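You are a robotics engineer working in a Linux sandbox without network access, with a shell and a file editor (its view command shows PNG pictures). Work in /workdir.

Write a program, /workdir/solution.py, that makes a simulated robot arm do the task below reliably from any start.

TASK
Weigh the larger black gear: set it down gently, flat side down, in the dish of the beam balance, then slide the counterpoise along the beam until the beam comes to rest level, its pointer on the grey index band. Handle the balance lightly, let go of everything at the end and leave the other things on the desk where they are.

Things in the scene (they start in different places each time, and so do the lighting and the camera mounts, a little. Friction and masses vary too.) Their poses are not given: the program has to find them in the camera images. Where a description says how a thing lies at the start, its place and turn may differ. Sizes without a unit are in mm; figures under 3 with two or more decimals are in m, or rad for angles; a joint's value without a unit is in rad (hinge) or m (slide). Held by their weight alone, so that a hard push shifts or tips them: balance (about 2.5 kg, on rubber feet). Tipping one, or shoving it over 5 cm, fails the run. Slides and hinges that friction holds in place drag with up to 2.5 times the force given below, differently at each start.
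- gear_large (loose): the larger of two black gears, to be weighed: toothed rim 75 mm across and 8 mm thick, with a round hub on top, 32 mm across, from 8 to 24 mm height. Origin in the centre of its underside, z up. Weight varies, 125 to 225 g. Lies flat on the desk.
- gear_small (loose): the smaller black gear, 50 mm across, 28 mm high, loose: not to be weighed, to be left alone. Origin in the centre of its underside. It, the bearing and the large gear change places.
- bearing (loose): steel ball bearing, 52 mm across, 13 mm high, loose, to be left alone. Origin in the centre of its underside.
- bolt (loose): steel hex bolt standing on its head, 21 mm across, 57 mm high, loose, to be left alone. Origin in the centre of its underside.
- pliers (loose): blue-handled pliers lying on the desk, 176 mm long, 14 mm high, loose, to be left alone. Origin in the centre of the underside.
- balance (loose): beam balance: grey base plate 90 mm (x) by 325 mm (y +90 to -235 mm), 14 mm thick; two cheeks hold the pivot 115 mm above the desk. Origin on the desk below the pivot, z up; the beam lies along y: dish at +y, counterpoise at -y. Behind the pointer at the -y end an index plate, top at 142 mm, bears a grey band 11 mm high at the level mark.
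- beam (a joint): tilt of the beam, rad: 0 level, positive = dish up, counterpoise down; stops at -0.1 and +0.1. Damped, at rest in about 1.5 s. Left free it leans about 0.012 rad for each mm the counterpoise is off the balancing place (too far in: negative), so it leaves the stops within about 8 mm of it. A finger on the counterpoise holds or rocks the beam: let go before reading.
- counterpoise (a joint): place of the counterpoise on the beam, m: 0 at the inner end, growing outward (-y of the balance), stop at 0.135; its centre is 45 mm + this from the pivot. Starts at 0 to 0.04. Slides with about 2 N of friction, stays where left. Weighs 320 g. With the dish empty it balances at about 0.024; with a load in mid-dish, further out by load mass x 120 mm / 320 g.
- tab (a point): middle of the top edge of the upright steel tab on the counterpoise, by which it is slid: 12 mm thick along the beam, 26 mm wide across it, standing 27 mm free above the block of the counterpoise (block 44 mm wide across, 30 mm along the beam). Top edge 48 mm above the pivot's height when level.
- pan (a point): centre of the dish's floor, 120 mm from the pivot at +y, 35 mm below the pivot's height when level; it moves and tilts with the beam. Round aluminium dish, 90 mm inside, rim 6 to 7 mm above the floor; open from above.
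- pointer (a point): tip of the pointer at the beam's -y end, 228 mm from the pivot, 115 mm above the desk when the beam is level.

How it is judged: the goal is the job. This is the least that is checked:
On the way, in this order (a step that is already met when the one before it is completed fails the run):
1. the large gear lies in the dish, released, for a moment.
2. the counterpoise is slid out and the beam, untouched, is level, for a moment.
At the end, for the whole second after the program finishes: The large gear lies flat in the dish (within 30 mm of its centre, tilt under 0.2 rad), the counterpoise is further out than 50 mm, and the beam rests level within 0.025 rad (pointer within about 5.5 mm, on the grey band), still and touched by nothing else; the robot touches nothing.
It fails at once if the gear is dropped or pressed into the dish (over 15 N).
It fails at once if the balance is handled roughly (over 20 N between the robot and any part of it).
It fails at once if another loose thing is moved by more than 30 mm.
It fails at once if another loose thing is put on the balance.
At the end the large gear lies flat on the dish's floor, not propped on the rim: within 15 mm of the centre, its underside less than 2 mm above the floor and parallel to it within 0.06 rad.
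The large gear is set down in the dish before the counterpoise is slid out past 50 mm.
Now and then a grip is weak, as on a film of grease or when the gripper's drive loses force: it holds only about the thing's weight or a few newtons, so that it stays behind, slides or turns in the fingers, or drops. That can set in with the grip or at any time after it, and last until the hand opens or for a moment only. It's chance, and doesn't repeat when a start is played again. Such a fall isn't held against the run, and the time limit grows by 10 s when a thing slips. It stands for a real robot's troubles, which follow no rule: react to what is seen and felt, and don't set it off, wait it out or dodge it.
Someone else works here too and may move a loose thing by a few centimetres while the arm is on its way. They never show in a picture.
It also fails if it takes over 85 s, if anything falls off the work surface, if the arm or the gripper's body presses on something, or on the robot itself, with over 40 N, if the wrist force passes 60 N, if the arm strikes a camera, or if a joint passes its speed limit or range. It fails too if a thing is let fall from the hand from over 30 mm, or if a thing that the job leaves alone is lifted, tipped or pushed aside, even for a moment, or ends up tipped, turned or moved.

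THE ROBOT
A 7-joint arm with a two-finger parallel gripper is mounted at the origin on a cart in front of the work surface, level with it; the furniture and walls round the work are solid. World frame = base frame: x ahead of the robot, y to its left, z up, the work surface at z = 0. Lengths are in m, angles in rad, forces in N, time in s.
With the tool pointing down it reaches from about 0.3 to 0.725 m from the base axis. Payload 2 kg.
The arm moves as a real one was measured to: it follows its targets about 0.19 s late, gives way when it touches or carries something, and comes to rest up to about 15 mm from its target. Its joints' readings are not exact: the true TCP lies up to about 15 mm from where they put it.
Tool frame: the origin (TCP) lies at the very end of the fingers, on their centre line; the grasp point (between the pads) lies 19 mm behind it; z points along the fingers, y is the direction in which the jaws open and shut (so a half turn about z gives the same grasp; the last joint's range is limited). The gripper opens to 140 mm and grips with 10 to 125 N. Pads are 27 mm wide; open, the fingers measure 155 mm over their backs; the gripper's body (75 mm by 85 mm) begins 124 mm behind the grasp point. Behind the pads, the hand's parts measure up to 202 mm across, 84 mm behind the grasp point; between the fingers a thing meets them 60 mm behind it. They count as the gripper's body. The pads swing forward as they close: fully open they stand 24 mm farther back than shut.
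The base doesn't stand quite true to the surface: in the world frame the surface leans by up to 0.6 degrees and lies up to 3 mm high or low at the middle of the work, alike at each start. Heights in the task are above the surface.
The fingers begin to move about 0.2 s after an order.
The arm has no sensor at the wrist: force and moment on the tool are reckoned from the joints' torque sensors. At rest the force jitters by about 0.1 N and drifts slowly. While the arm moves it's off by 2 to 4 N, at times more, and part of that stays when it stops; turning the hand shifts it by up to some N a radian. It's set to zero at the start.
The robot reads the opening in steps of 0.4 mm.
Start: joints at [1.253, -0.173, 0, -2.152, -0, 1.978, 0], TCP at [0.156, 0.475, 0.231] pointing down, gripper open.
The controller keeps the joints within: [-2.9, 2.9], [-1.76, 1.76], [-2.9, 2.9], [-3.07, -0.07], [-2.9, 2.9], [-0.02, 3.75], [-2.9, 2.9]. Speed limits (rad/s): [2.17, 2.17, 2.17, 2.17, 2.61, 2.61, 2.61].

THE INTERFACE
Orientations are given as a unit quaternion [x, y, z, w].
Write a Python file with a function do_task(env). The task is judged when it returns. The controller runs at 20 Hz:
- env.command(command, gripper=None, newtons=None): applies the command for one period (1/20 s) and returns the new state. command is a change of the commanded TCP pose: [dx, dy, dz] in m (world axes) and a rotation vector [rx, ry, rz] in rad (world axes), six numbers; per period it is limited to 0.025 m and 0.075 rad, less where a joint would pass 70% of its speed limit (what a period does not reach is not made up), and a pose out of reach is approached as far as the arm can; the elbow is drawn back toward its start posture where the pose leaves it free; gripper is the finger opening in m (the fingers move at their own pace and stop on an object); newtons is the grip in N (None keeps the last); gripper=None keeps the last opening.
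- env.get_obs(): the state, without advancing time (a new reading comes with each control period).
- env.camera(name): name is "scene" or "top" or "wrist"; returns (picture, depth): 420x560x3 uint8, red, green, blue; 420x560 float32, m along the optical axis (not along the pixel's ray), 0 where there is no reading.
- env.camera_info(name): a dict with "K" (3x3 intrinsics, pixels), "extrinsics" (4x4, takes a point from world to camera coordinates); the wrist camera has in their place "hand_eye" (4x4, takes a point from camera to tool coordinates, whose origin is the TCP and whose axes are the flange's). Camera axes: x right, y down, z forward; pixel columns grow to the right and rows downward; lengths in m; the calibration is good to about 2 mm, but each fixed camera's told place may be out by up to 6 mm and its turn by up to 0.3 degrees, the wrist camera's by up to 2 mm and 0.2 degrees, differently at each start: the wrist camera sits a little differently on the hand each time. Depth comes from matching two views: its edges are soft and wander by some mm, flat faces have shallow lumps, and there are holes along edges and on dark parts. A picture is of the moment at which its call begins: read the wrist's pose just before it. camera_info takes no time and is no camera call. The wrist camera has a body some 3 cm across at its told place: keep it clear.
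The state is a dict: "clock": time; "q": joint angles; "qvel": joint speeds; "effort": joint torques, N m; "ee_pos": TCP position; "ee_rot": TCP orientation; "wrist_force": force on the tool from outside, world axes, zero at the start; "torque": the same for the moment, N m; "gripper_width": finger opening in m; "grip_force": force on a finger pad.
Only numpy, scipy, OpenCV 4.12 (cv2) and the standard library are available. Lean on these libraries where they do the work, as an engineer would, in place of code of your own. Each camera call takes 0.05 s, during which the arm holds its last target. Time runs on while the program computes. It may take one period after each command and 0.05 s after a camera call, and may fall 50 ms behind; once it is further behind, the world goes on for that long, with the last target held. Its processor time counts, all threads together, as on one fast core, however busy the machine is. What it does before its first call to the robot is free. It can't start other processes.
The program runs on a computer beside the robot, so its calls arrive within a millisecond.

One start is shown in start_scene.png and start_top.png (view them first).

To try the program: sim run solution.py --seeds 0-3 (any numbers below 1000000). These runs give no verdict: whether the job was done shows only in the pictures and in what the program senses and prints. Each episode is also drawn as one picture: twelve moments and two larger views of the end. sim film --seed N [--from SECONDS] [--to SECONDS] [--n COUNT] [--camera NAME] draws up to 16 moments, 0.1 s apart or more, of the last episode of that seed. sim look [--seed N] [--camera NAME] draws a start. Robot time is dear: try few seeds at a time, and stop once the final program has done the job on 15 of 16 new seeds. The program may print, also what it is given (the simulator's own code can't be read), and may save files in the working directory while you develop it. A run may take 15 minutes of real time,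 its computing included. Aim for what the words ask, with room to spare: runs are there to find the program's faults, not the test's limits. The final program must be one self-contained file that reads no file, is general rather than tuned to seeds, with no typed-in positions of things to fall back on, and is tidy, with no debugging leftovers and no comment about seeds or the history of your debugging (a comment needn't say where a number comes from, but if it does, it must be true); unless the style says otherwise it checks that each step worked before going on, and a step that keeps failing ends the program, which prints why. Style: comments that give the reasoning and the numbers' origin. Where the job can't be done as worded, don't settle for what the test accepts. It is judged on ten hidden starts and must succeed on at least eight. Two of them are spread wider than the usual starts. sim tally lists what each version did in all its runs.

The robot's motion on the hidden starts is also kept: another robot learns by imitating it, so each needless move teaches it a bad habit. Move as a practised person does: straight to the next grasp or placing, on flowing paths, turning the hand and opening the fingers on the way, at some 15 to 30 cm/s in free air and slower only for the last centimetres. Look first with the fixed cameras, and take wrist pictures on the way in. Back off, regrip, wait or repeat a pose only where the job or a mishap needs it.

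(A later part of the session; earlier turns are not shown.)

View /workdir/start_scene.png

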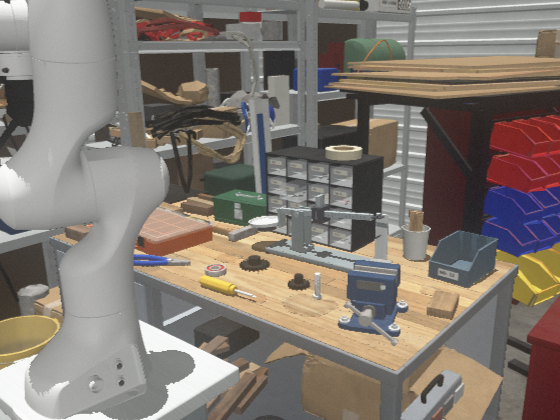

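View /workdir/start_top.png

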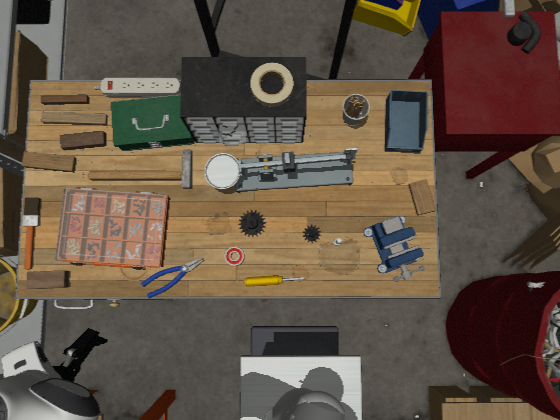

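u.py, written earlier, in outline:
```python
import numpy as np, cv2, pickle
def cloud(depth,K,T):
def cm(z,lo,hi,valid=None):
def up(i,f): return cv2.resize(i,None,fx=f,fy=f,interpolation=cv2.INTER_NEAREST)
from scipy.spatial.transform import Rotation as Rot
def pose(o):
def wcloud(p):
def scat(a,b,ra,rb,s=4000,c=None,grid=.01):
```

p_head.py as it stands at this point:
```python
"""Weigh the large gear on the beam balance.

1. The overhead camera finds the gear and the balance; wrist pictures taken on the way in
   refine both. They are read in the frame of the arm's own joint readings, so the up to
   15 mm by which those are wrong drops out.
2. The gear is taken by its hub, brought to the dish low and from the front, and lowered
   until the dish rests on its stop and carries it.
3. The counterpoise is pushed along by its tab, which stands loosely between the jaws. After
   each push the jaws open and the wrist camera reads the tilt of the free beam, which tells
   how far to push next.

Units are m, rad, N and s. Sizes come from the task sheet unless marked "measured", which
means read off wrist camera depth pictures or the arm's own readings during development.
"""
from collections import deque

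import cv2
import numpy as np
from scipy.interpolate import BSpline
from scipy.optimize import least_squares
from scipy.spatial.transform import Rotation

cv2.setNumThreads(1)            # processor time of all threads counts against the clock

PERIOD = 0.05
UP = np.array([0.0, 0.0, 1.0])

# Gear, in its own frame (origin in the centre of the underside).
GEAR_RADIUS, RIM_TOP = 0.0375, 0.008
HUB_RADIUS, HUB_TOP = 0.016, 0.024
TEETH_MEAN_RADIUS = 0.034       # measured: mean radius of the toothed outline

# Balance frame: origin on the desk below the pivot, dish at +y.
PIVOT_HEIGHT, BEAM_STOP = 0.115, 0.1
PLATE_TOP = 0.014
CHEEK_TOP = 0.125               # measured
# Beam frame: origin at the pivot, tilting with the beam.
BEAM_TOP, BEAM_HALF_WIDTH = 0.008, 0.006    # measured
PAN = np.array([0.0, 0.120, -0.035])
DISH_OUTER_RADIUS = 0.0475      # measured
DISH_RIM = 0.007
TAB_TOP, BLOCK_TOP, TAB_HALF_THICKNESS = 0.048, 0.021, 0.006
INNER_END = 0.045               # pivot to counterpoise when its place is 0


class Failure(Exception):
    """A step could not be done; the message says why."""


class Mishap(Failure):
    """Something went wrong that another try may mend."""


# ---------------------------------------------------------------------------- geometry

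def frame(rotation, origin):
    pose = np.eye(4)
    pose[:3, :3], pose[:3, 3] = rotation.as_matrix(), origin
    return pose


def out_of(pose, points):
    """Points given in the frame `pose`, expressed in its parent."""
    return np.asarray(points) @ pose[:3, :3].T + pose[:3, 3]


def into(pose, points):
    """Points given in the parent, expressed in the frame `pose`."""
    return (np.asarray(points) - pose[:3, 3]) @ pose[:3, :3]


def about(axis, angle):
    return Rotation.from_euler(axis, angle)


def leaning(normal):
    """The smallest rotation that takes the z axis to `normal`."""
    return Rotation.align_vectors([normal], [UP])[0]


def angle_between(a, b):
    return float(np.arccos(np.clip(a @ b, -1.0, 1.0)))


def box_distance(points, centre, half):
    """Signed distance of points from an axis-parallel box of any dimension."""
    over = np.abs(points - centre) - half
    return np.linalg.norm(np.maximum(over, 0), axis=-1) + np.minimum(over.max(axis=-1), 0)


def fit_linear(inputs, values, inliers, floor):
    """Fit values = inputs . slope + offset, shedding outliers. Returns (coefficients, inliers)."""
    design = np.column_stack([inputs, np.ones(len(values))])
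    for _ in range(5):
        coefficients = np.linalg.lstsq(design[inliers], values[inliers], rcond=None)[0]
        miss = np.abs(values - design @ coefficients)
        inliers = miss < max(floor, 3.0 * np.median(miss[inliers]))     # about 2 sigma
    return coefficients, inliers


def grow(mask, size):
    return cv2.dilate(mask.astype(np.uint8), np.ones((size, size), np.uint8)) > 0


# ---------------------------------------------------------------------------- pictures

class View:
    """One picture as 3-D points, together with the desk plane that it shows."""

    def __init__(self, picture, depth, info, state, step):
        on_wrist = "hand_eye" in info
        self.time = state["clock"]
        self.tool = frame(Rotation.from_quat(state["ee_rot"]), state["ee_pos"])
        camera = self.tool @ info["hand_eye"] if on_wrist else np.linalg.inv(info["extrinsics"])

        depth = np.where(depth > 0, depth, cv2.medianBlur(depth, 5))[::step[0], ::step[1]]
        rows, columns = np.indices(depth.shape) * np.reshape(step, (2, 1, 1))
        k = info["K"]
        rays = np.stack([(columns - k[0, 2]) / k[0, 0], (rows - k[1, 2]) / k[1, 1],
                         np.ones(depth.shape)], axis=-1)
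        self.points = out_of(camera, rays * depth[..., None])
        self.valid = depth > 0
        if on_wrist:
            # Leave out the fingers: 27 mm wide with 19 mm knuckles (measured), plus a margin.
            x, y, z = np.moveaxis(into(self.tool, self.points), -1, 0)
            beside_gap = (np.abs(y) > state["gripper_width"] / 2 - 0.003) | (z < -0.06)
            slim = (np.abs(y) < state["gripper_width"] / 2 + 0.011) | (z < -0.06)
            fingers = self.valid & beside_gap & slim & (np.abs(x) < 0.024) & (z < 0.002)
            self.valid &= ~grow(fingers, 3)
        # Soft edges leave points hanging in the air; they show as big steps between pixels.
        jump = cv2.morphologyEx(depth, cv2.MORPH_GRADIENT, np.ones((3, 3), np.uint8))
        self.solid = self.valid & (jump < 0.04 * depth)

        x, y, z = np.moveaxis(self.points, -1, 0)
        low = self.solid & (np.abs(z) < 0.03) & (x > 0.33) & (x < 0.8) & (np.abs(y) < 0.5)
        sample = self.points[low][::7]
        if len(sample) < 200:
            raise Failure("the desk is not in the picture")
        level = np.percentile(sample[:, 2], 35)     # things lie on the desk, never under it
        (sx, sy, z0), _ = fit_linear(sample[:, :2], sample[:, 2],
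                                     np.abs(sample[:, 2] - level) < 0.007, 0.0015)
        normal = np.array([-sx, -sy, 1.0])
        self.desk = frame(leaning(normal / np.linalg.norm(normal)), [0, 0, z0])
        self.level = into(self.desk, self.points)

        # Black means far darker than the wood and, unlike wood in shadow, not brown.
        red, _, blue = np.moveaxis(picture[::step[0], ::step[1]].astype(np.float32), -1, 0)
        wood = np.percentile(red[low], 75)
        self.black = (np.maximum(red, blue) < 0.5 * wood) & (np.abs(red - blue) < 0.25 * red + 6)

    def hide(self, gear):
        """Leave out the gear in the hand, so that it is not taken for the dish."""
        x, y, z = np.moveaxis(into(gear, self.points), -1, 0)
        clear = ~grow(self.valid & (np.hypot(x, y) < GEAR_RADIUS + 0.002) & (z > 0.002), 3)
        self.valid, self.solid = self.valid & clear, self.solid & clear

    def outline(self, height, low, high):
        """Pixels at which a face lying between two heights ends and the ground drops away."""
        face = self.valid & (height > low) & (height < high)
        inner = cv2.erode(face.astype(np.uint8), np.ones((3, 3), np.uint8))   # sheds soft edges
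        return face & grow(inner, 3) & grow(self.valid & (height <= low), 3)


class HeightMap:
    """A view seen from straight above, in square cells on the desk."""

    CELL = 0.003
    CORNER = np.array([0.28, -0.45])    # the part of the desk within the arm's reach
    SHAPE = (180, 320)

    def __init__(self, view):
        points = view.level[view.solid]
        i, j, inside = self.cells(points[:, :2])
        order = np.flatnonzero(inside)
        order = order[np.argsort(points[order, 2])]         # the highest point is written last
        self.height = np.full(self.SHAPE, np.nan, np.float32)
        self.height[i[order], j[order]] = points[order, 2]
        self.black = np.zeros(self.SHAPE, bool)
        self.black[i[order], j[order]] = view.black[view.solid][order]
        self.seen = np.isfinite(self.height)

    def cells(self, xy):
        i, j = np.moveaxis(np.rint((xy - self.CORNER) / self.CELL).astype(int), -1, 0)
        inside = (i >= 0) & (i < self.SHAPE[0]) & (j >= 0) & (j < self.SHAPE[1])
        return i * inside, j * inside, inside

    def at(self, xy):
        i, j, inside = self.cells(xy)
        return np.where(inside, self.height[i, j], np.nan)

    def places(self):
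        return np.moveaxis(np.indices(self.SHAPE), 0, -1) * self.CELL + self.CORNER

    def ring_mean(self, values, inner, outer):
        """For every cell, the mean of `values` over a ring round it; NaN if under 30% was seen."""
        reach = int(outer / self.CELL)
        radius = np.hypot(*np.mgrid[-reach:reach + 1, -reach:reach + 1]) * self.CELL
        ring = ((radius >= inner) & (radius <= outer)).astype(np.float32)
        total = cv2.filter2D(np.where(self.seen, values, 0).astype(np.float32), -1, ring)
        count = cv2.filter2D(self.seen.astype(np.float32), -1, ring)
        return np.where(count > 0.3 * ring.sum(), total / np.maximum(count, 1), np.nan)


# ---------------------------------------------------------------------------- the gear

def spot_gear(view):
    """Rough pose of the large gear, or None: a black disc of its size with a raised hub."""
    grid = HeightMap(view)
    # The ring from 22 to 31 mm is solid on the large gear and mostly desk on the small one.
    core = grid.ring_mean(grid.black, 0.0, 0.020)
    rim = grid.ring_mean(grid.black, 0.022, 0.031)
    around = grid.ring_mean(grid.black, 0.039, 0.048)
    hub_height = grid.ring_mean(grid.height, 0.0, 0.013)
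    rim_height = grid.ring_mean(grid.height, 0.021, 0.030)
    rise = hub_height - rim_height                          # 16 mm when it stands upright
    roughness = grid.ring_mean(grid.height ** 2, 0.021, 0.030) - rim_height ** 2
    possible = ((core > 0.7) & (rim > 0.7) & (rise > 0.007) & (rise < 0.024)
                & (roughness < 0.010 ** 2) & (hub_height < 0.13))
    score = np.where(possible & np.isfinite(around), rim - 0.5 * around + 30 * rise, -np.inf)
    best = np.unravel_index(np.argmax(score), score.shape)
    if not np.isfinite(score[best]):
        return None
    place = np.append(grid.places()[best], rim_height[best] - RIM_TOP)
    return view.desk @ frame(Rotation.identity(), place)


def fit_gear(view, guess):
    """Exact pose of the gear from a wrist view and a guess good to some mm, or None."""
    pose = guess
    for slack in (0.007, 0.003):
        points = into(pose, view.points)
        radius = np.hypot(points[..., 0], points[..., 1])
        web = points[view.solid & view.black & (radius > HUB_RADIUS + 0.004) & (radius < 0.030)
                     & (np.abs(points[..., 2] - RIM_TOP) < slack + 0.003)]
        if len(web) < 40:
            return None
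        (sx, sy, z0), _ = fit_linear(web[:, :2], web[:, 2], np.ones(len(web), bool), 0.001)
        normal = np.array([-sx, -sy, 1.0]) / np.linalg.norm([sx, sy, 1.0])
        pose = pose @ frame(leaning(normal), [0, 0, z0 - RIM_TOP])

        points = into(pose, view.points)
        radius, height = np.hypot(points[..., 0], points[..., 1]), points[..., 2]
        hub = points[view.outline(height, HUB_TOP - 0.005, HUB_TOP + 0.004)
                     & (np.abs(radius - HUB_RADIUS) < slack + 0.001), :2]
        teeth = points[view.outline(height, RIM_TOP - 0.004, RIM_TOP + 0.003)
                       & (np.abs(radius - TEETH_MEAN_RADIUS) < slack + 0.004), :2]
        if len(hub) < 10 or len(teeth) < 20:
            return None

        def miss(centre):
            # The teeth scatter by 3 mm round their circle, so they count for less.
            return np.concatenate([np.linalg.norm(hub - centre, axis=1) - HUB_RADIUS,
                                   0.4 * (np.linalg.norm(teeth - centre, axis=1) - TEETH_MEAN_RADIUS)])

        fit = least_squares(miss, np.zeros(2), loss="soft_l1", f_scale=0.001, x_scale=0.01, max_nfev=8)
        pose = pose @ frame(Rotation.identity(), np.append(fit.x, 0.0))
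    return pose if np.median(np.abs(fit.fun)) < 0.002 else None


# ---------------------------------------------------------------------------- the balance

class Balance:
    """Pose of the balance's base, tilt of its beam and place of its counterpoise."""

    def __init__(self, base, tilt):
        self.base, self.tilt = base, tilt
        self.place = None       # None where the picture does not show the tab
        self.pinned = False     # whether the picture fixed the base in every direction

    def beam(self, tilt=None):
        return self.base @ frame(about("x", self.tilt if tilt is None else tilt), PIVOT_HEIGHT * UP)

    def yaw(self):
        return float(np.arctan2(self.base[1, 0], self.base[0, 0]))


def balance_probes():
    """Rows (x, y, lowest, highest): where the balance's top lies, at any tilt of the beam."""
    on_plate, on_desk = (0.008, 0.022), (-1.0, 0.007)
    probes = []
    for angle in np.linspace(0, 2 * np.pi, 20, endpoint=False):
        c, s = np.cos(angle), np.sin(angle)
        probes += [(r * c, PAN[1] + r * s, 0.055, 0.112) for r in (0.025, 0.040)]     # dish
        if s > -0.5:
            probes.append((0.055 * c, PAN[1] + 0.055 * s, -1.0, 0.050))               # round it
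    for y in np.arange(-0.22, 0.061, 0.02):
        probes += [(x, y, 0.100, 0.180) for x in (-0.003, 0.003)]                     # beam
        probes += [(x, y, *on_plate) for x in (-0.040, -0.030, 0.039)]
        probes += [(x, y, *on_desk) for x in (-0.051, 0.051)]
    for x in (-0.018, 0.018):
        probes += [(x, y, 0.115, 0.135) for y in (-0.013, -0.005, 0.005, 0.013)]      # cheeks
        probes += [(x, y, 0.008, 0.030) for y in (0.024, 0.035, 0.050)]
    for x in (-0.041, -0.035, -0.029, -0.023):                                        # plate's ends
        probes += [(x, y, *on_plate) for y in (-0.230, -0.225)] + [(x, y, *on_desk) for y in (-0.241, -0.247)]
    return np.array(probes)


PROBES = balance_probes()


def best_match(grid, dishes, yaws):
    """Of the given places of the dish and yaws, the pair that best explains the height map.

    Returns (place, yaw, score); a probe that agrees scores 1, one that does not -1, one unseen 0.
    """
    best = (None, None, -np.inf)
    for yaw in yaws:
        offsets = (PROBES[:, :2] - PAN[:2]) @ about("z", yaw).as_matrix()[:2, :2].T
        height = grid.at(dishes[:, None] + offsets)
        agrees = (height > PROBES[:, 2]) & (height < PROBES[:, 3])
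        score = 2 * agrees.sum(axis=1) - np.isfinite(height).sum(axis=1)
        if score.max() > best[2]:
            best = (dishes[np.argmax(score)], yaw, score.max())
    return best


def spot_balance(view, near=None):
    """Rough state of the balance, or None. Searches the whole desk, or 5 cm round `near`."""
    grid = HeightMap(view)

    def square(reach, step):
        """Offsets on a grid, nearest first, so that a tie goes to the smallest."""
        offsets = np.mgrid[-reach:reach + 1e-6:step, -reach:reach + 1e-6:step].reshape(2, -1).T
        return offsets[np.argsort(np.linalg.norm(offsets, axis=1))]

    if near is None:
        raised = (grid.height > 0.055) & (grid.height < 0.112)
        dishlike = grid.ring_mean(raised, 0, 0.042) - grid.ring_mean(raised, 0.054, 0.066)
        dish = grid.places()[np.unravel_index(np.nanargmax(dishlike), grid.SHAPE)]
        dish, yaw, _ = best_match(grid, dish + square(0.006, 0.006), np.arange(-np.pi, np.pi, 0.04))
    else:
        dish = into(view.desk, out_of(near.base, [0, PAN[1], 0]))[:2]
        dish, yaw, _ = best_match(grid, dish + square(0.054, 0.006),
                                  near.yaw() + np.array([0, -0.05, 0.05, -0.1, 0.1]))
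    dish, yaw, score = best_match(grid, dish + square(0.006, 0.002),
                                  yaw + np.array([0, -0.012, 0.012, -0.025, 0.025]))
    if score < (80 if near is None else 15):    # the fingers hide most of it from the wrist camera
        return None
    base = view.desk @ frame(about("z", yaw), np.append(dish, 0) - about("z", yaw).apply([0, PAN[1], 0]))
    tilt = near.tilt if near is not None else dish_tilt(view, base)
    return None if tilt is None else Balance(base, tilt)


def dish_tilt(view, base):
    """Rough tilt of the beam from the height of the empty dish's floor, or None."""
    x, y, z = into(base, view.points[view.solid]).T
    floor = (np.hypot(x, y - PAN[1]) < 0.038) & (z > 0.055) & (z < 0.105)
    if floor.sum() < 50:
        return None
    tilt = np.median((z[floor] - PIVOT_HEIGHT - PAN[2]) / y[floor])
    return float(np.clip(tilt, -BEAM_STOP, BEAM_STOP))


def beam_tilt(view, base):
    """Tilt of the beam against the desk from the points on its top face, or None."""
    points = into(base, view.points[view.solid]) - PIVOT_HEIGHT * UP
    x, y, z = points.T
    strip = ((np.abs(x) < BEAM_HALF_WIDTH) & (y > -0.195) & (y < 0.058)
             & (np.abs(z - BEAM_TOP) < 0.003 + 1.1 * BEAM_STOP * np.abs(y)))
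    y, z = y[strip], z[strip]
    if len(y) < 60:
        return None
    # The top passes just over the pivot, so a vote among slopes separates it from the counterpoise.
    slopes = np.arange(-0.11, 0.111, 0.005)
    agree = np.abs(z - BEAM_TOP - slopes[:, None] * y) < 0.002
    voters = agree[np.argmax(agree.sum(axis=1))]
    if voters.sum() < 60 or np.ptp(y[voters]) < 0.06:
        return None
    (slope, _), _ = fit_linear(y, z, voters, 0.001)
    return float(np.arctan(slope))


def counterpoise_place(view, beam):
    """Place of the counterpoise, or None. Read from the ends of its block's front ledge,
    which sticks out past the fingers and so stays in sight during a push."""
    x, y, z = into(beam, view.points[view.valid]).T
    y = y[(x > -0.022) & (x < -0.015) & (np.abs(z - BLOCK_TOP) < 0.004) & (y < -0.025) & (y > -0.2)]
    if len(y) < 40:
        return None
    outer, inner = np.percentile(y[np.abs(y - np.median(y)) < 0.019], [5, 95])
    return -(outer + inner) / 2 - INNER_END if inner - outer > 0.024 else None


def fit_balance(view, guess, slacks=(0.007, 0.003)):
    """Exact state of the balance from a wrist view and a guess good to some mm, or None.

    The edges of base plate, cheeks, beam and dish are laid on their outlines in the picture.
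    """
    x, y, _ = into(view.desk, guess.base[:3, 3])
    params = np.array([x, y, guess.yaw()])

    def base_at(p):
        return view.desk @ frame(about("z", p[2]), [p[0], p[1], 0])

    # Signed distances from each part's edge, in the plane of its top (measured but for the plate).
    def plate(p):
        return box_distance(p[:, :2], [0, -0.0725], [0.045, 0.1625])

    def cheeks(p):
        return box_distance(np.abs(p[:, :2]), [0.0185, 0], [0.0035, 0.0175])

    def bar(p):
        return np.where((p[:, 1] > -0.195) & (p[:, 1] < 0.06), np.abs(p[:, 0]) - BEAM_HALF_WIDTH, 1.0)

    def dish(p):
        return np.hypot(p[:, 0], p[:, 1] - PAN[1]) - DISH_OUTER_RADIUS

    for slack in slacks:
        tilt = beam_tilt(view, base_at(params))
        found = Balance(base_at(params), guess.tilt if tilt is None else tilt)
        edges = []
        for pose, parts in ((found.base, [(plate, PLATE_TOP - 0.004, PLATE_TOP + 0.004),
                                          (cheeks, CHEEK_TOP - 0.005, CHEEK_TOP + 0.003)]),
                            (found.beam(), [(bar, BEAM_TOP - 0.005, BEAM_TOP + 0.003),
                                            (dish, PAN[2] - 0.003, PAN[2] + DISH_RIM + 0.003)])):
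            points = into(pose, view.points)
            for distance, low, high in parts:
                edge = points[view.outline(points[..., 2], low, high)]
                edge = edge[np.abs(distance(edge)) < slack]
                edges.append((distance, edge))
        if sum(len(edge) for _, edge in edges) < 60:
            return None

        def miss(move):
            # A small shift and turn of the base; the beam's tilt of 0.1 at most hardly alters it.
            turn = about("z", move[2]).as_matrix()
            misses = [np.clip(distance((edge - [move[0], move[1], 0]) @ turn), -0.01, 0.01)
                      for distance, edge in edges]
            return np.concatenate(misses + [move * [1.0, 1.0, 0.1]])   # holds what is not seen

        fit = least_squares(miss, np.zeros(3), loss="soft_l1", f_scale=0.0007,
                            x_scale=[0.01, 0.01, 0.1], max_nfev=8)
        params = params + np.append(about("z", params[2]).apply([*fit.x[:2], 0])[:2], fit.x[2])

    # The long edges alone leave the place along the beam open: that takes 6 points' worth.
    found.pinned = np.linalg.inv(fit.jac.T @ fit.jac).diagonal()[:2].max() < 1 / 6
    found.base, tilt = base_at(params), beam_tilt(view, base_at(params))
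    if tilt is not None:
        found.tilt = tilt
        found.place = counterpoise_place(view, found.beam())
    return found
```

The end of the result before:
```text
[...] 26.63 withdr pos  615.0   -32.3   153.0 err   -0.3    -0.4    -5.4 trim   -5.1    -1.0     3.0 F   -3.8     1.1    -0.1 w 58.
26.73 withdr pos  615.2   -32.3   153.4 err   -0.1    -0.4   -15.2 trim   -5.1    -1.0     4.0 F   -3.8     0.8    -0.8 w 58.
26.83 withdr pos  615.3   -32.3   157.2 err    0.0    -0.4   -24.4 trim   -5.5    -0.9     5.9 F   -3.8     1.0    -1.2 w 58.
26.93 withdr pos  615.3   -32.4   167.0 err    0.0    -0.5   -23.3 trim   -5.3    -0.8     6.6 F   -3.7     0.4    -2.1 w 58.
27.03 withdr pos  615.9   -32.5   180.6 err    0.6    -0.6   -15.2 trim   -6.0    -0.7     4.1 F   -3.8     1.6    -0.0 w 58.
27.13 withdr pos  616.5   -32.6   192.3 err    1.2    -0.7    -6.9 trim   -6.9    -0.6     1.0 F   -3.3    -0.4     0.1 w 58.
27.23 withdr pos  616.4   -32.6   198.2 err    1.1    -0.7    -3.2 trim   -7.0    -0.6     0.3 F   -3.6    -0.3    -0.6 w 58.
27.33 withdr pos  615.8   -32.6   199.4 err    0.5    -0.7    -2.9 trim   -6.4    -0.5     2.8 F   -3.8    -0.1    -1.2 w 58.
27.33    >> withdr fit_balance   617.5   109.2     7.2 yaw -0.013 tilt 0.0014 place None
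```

```bash
cd /workdir; cat > a9.py <<'E'
from u import *
from scipy.optimize import least_squares
log,_,ev=load(2,False)
for a,b in ((20.2,22),(24.4,26.5)):
    d=np.array([(e[0]-a,e[3]['tilt']) for e in ev if e[2]=='fit_balance' and a<e[0]<b]);t,y=d.T
    f=least_squares(lambda p:p[0]+np.exp(-p[1]*t)*(p[3]*np.cos(p[2]*t)+p[4]*np.sin(p[2]*t))-y,[0,2,4,0,0]);print(f.x,f.fun.std())
    for T in (.6,.8,1,1.2):
        k=t<T;A=np.c_[np.ones(k.sum()),np.exp(-1.6*t[k])*np.cos(3.6*t[k]),np.exp(-1.6*t[k])*np.sin(3.6*t[k])];print(T,np.linalg.lstsq(A,y[k])[0][0])
E
python3 a9.py
python3 - <<'E'
s=open('p_head.py').read()
s=s.replace('''    return np.asarray(points) @ pose[:3, :3].T + pose[:3, 3]
''','''    points = np.asarray(points)
    if points.ndim == 3:        # a whole picture: OpenCV does that several times faster
        return cv2.transform(points, pose[:3])
    return points @ pose[:3, :3].T + pose[:3, 3]
''').replace("return (np.asarray(points) - pose[:3, 3]) @ pose[:3, :3]","return out_of(np.linalg.inv(pose), points)")
a=s.index("        rows, columns = np.ind");b=s.index("        self.valid = depth > 0")
s=s[:a]+'''        k = info["K"]
        down = ((np.arange(depth.shape[0]) * step[0] - k[1, 2]) / k[1, 1]).astype(np.float32)
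        right = ((np.arange(depth.shape[1]) * step[1] - k[0, 2]) / k[0, 0]).astype(np.float32)
        self.points = out_of(camera, cv2.merge([right * depth, down[:, None] * depth, depth]))
'''+s[b:]
s=s.replace("np.moveaxis(into(self.tool, self.points), -1, 0)","cv2.split(into(self.tool, self.points))").replace("np.moveaxis(self.points, -1, 0)","cv2.split(self.points)").replace("np.moveaxis(into(gear, self.points), -1, 0)","cv2.split(into(gear, self.points))")
s=s.replace('''        x, y, z = cv2.split(self.points)
        low = self.solid & (np.abs(z) < 0.03) & (x > 0.33) & (x < 0.8) & (np.abs(y) < 0.5)
        sample = self.points[low][::7]
''','''        sparse = self.points[::3, ::4]
        x, y, z = cv2.split(sparse)
        low = self.solid[::3, ::4] & (np.abs(z) < 0.03) & (x > 0.33) & (x < 0.8) & (np.abs(y) < 0.5)
        sample = sparse[low]
''').replace("np.percentile(red[low], 75)","np.percentile(red[::3, ::4][low], 75)")
s=s.replace("        self.level = into(self.desk, self.points)\n","").replace("points = view.level[view.solid]","points = into(view.desk, view.points)[view.solid]")
s=s.replace("np.moveaxis(picture[::step[0], ::step[1]].astype(np.float32), -1, 0)","cv2.split(picture[::step[0], ::step[1]].astype(np.float32))")
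s=s.replace('''    points = into(base, view.points[view.solid]) - PIVOT_HEIGHT * UP
    x, y, z = points.T
    strip = ((np.abs(x)''','''    x, y, z = cv2.split(into(base, view.points))
    z = z - PIVOT_HEIGHT
    strip = (view.solid & (np.abs(x)''')
s=s.replace('''    x, y, z = into(beam, view.points[view.valid]).T
    y = y[(x > -0.022) & (x < -0.015) & (np.abs(z - BLOCK_TOP) < 0.004) & (y < -0.025) & (y > -0.2)]''','''    x, y, z = cv2.split(into(beam, view.points))
    y = y[view.valid & (x > -0.022) & (x < -0.015) & (np.abs(z - BLOCK_TOP) < 0.004)
          & (y < -0.025) & (y > -0.2)]''')
s=s.replace("< 0.019], [5, 95])","< 0.019], [5, 95])").replace("    if len(y) < 40:\n        return None\n    outer","    if len(y) < 25:\n        return None\n    outer")
s=s.replace("edge = edge[np.abs(distance(edge)) < slack]","edge = edge[np.abs(distance(edge)) < slack].astype(float)")
s=s.replace("radius = np.hypot(points[..., 0], points[..., 1])\n        web","radius = cv2.magnitude(points[..., 0], points[..., 1])\n        web").replace("radius, height = np.hypot(points[..., 0], points[..., 1]), points[..., 2]","radius, height = cv2.magnitude(points[..., 0], points[..., 1]), points[..., 2]").replace("(np.hypot(x, y) < GEAR_RADIUS + 0.002)","(cv2.magnitude(x, y) < GEAR_RADIUS + 0.002)")
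s=s.replace("max_nfev=8","max_nfev=5")
open('p_head.py','w').write(s)
E
cat > prof.py <<'E'
from u import *
import p_head as S,time,cProfile
log,pics,ev=load(2)
def near(t): return min(pics,key=lambda p:abs(p['obs']['clock']-t))
def B(t): 
    e=min((e for e in ev if e[2]=='fit_balance'),key=lambda e:abs(e[0]-t));return S.Balance(e[3]['base'],e[3]['tilt'])
def T(n,f,*a,**k):
    t=time.time()
    for i in range(5): r=f(*a,**k)
    print(n,round((time.time()-t)*200,1));return r
p=near(6.4);v=T('view',S.View,p['im'],p['d'],p['info'],p['obs'],(2,2))
g=[e[3] for e in ev if e[2]=='fit_gear' and abs(e[0]-6.4)<.02][0]
print(T('gear',S.fit_gear,v,g)[:3,3]-g[:3,3]);T('hide',v.hide,g);T('spot',S.spot_balance,v,B(6.4));print(T('fit',S.fit_balance,v,B(6.4)).base[:3,3]);T('spotgear',S.spot_gear,v)
p=near(25);v=T('view',S.View,p['im'],p['d'],p['info'],p['obs'],(2,1));print(vars(T('fit',S.fit_balance,v,B(25),(.005,))))
E
OPENBLAS_NUM_THREADS=1 python3 prof.py
```

```text
[ 0.0866  1.6774  3.9921  0.0101 -0.0162] 0.00028139422473677956
0.6 0.08757218128419986
0.8 0.08817405175543458
1 0.08800535154193267
1.2 0.08745711975188544
[ 0.0013  1.7512  3.8671  0.0211 -0.0148] 0.0002568546289425016
0.6 0.0030124050399853355
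0.8 0.0027640820294128877
1 0.002500685976836211
1.2 0.0023923326368181013
view 5.9
gear 5.2
[-0.  0.  0.]
hide 0.3
spot 15.7
fit 12.1
[0.6233 0.1162 0.0095]
spotgear 28.6
view 6.4
fit 11.1
{'base': array([[ 0.9998,  0.0129, -0.0135,  0.6174],
       [-0.0128,  0.9999,  0.0115,  0.1122],
       [ 0.0137, -0.0113,  0.9998,  0.007 ],
       [ 0.    ,  0.    ,  0.    ,  1.    ]]), 'tilt': -0.007108207920206274, 'place': np.float64(0.10733062803745268), 'pinned': np.True_}
```

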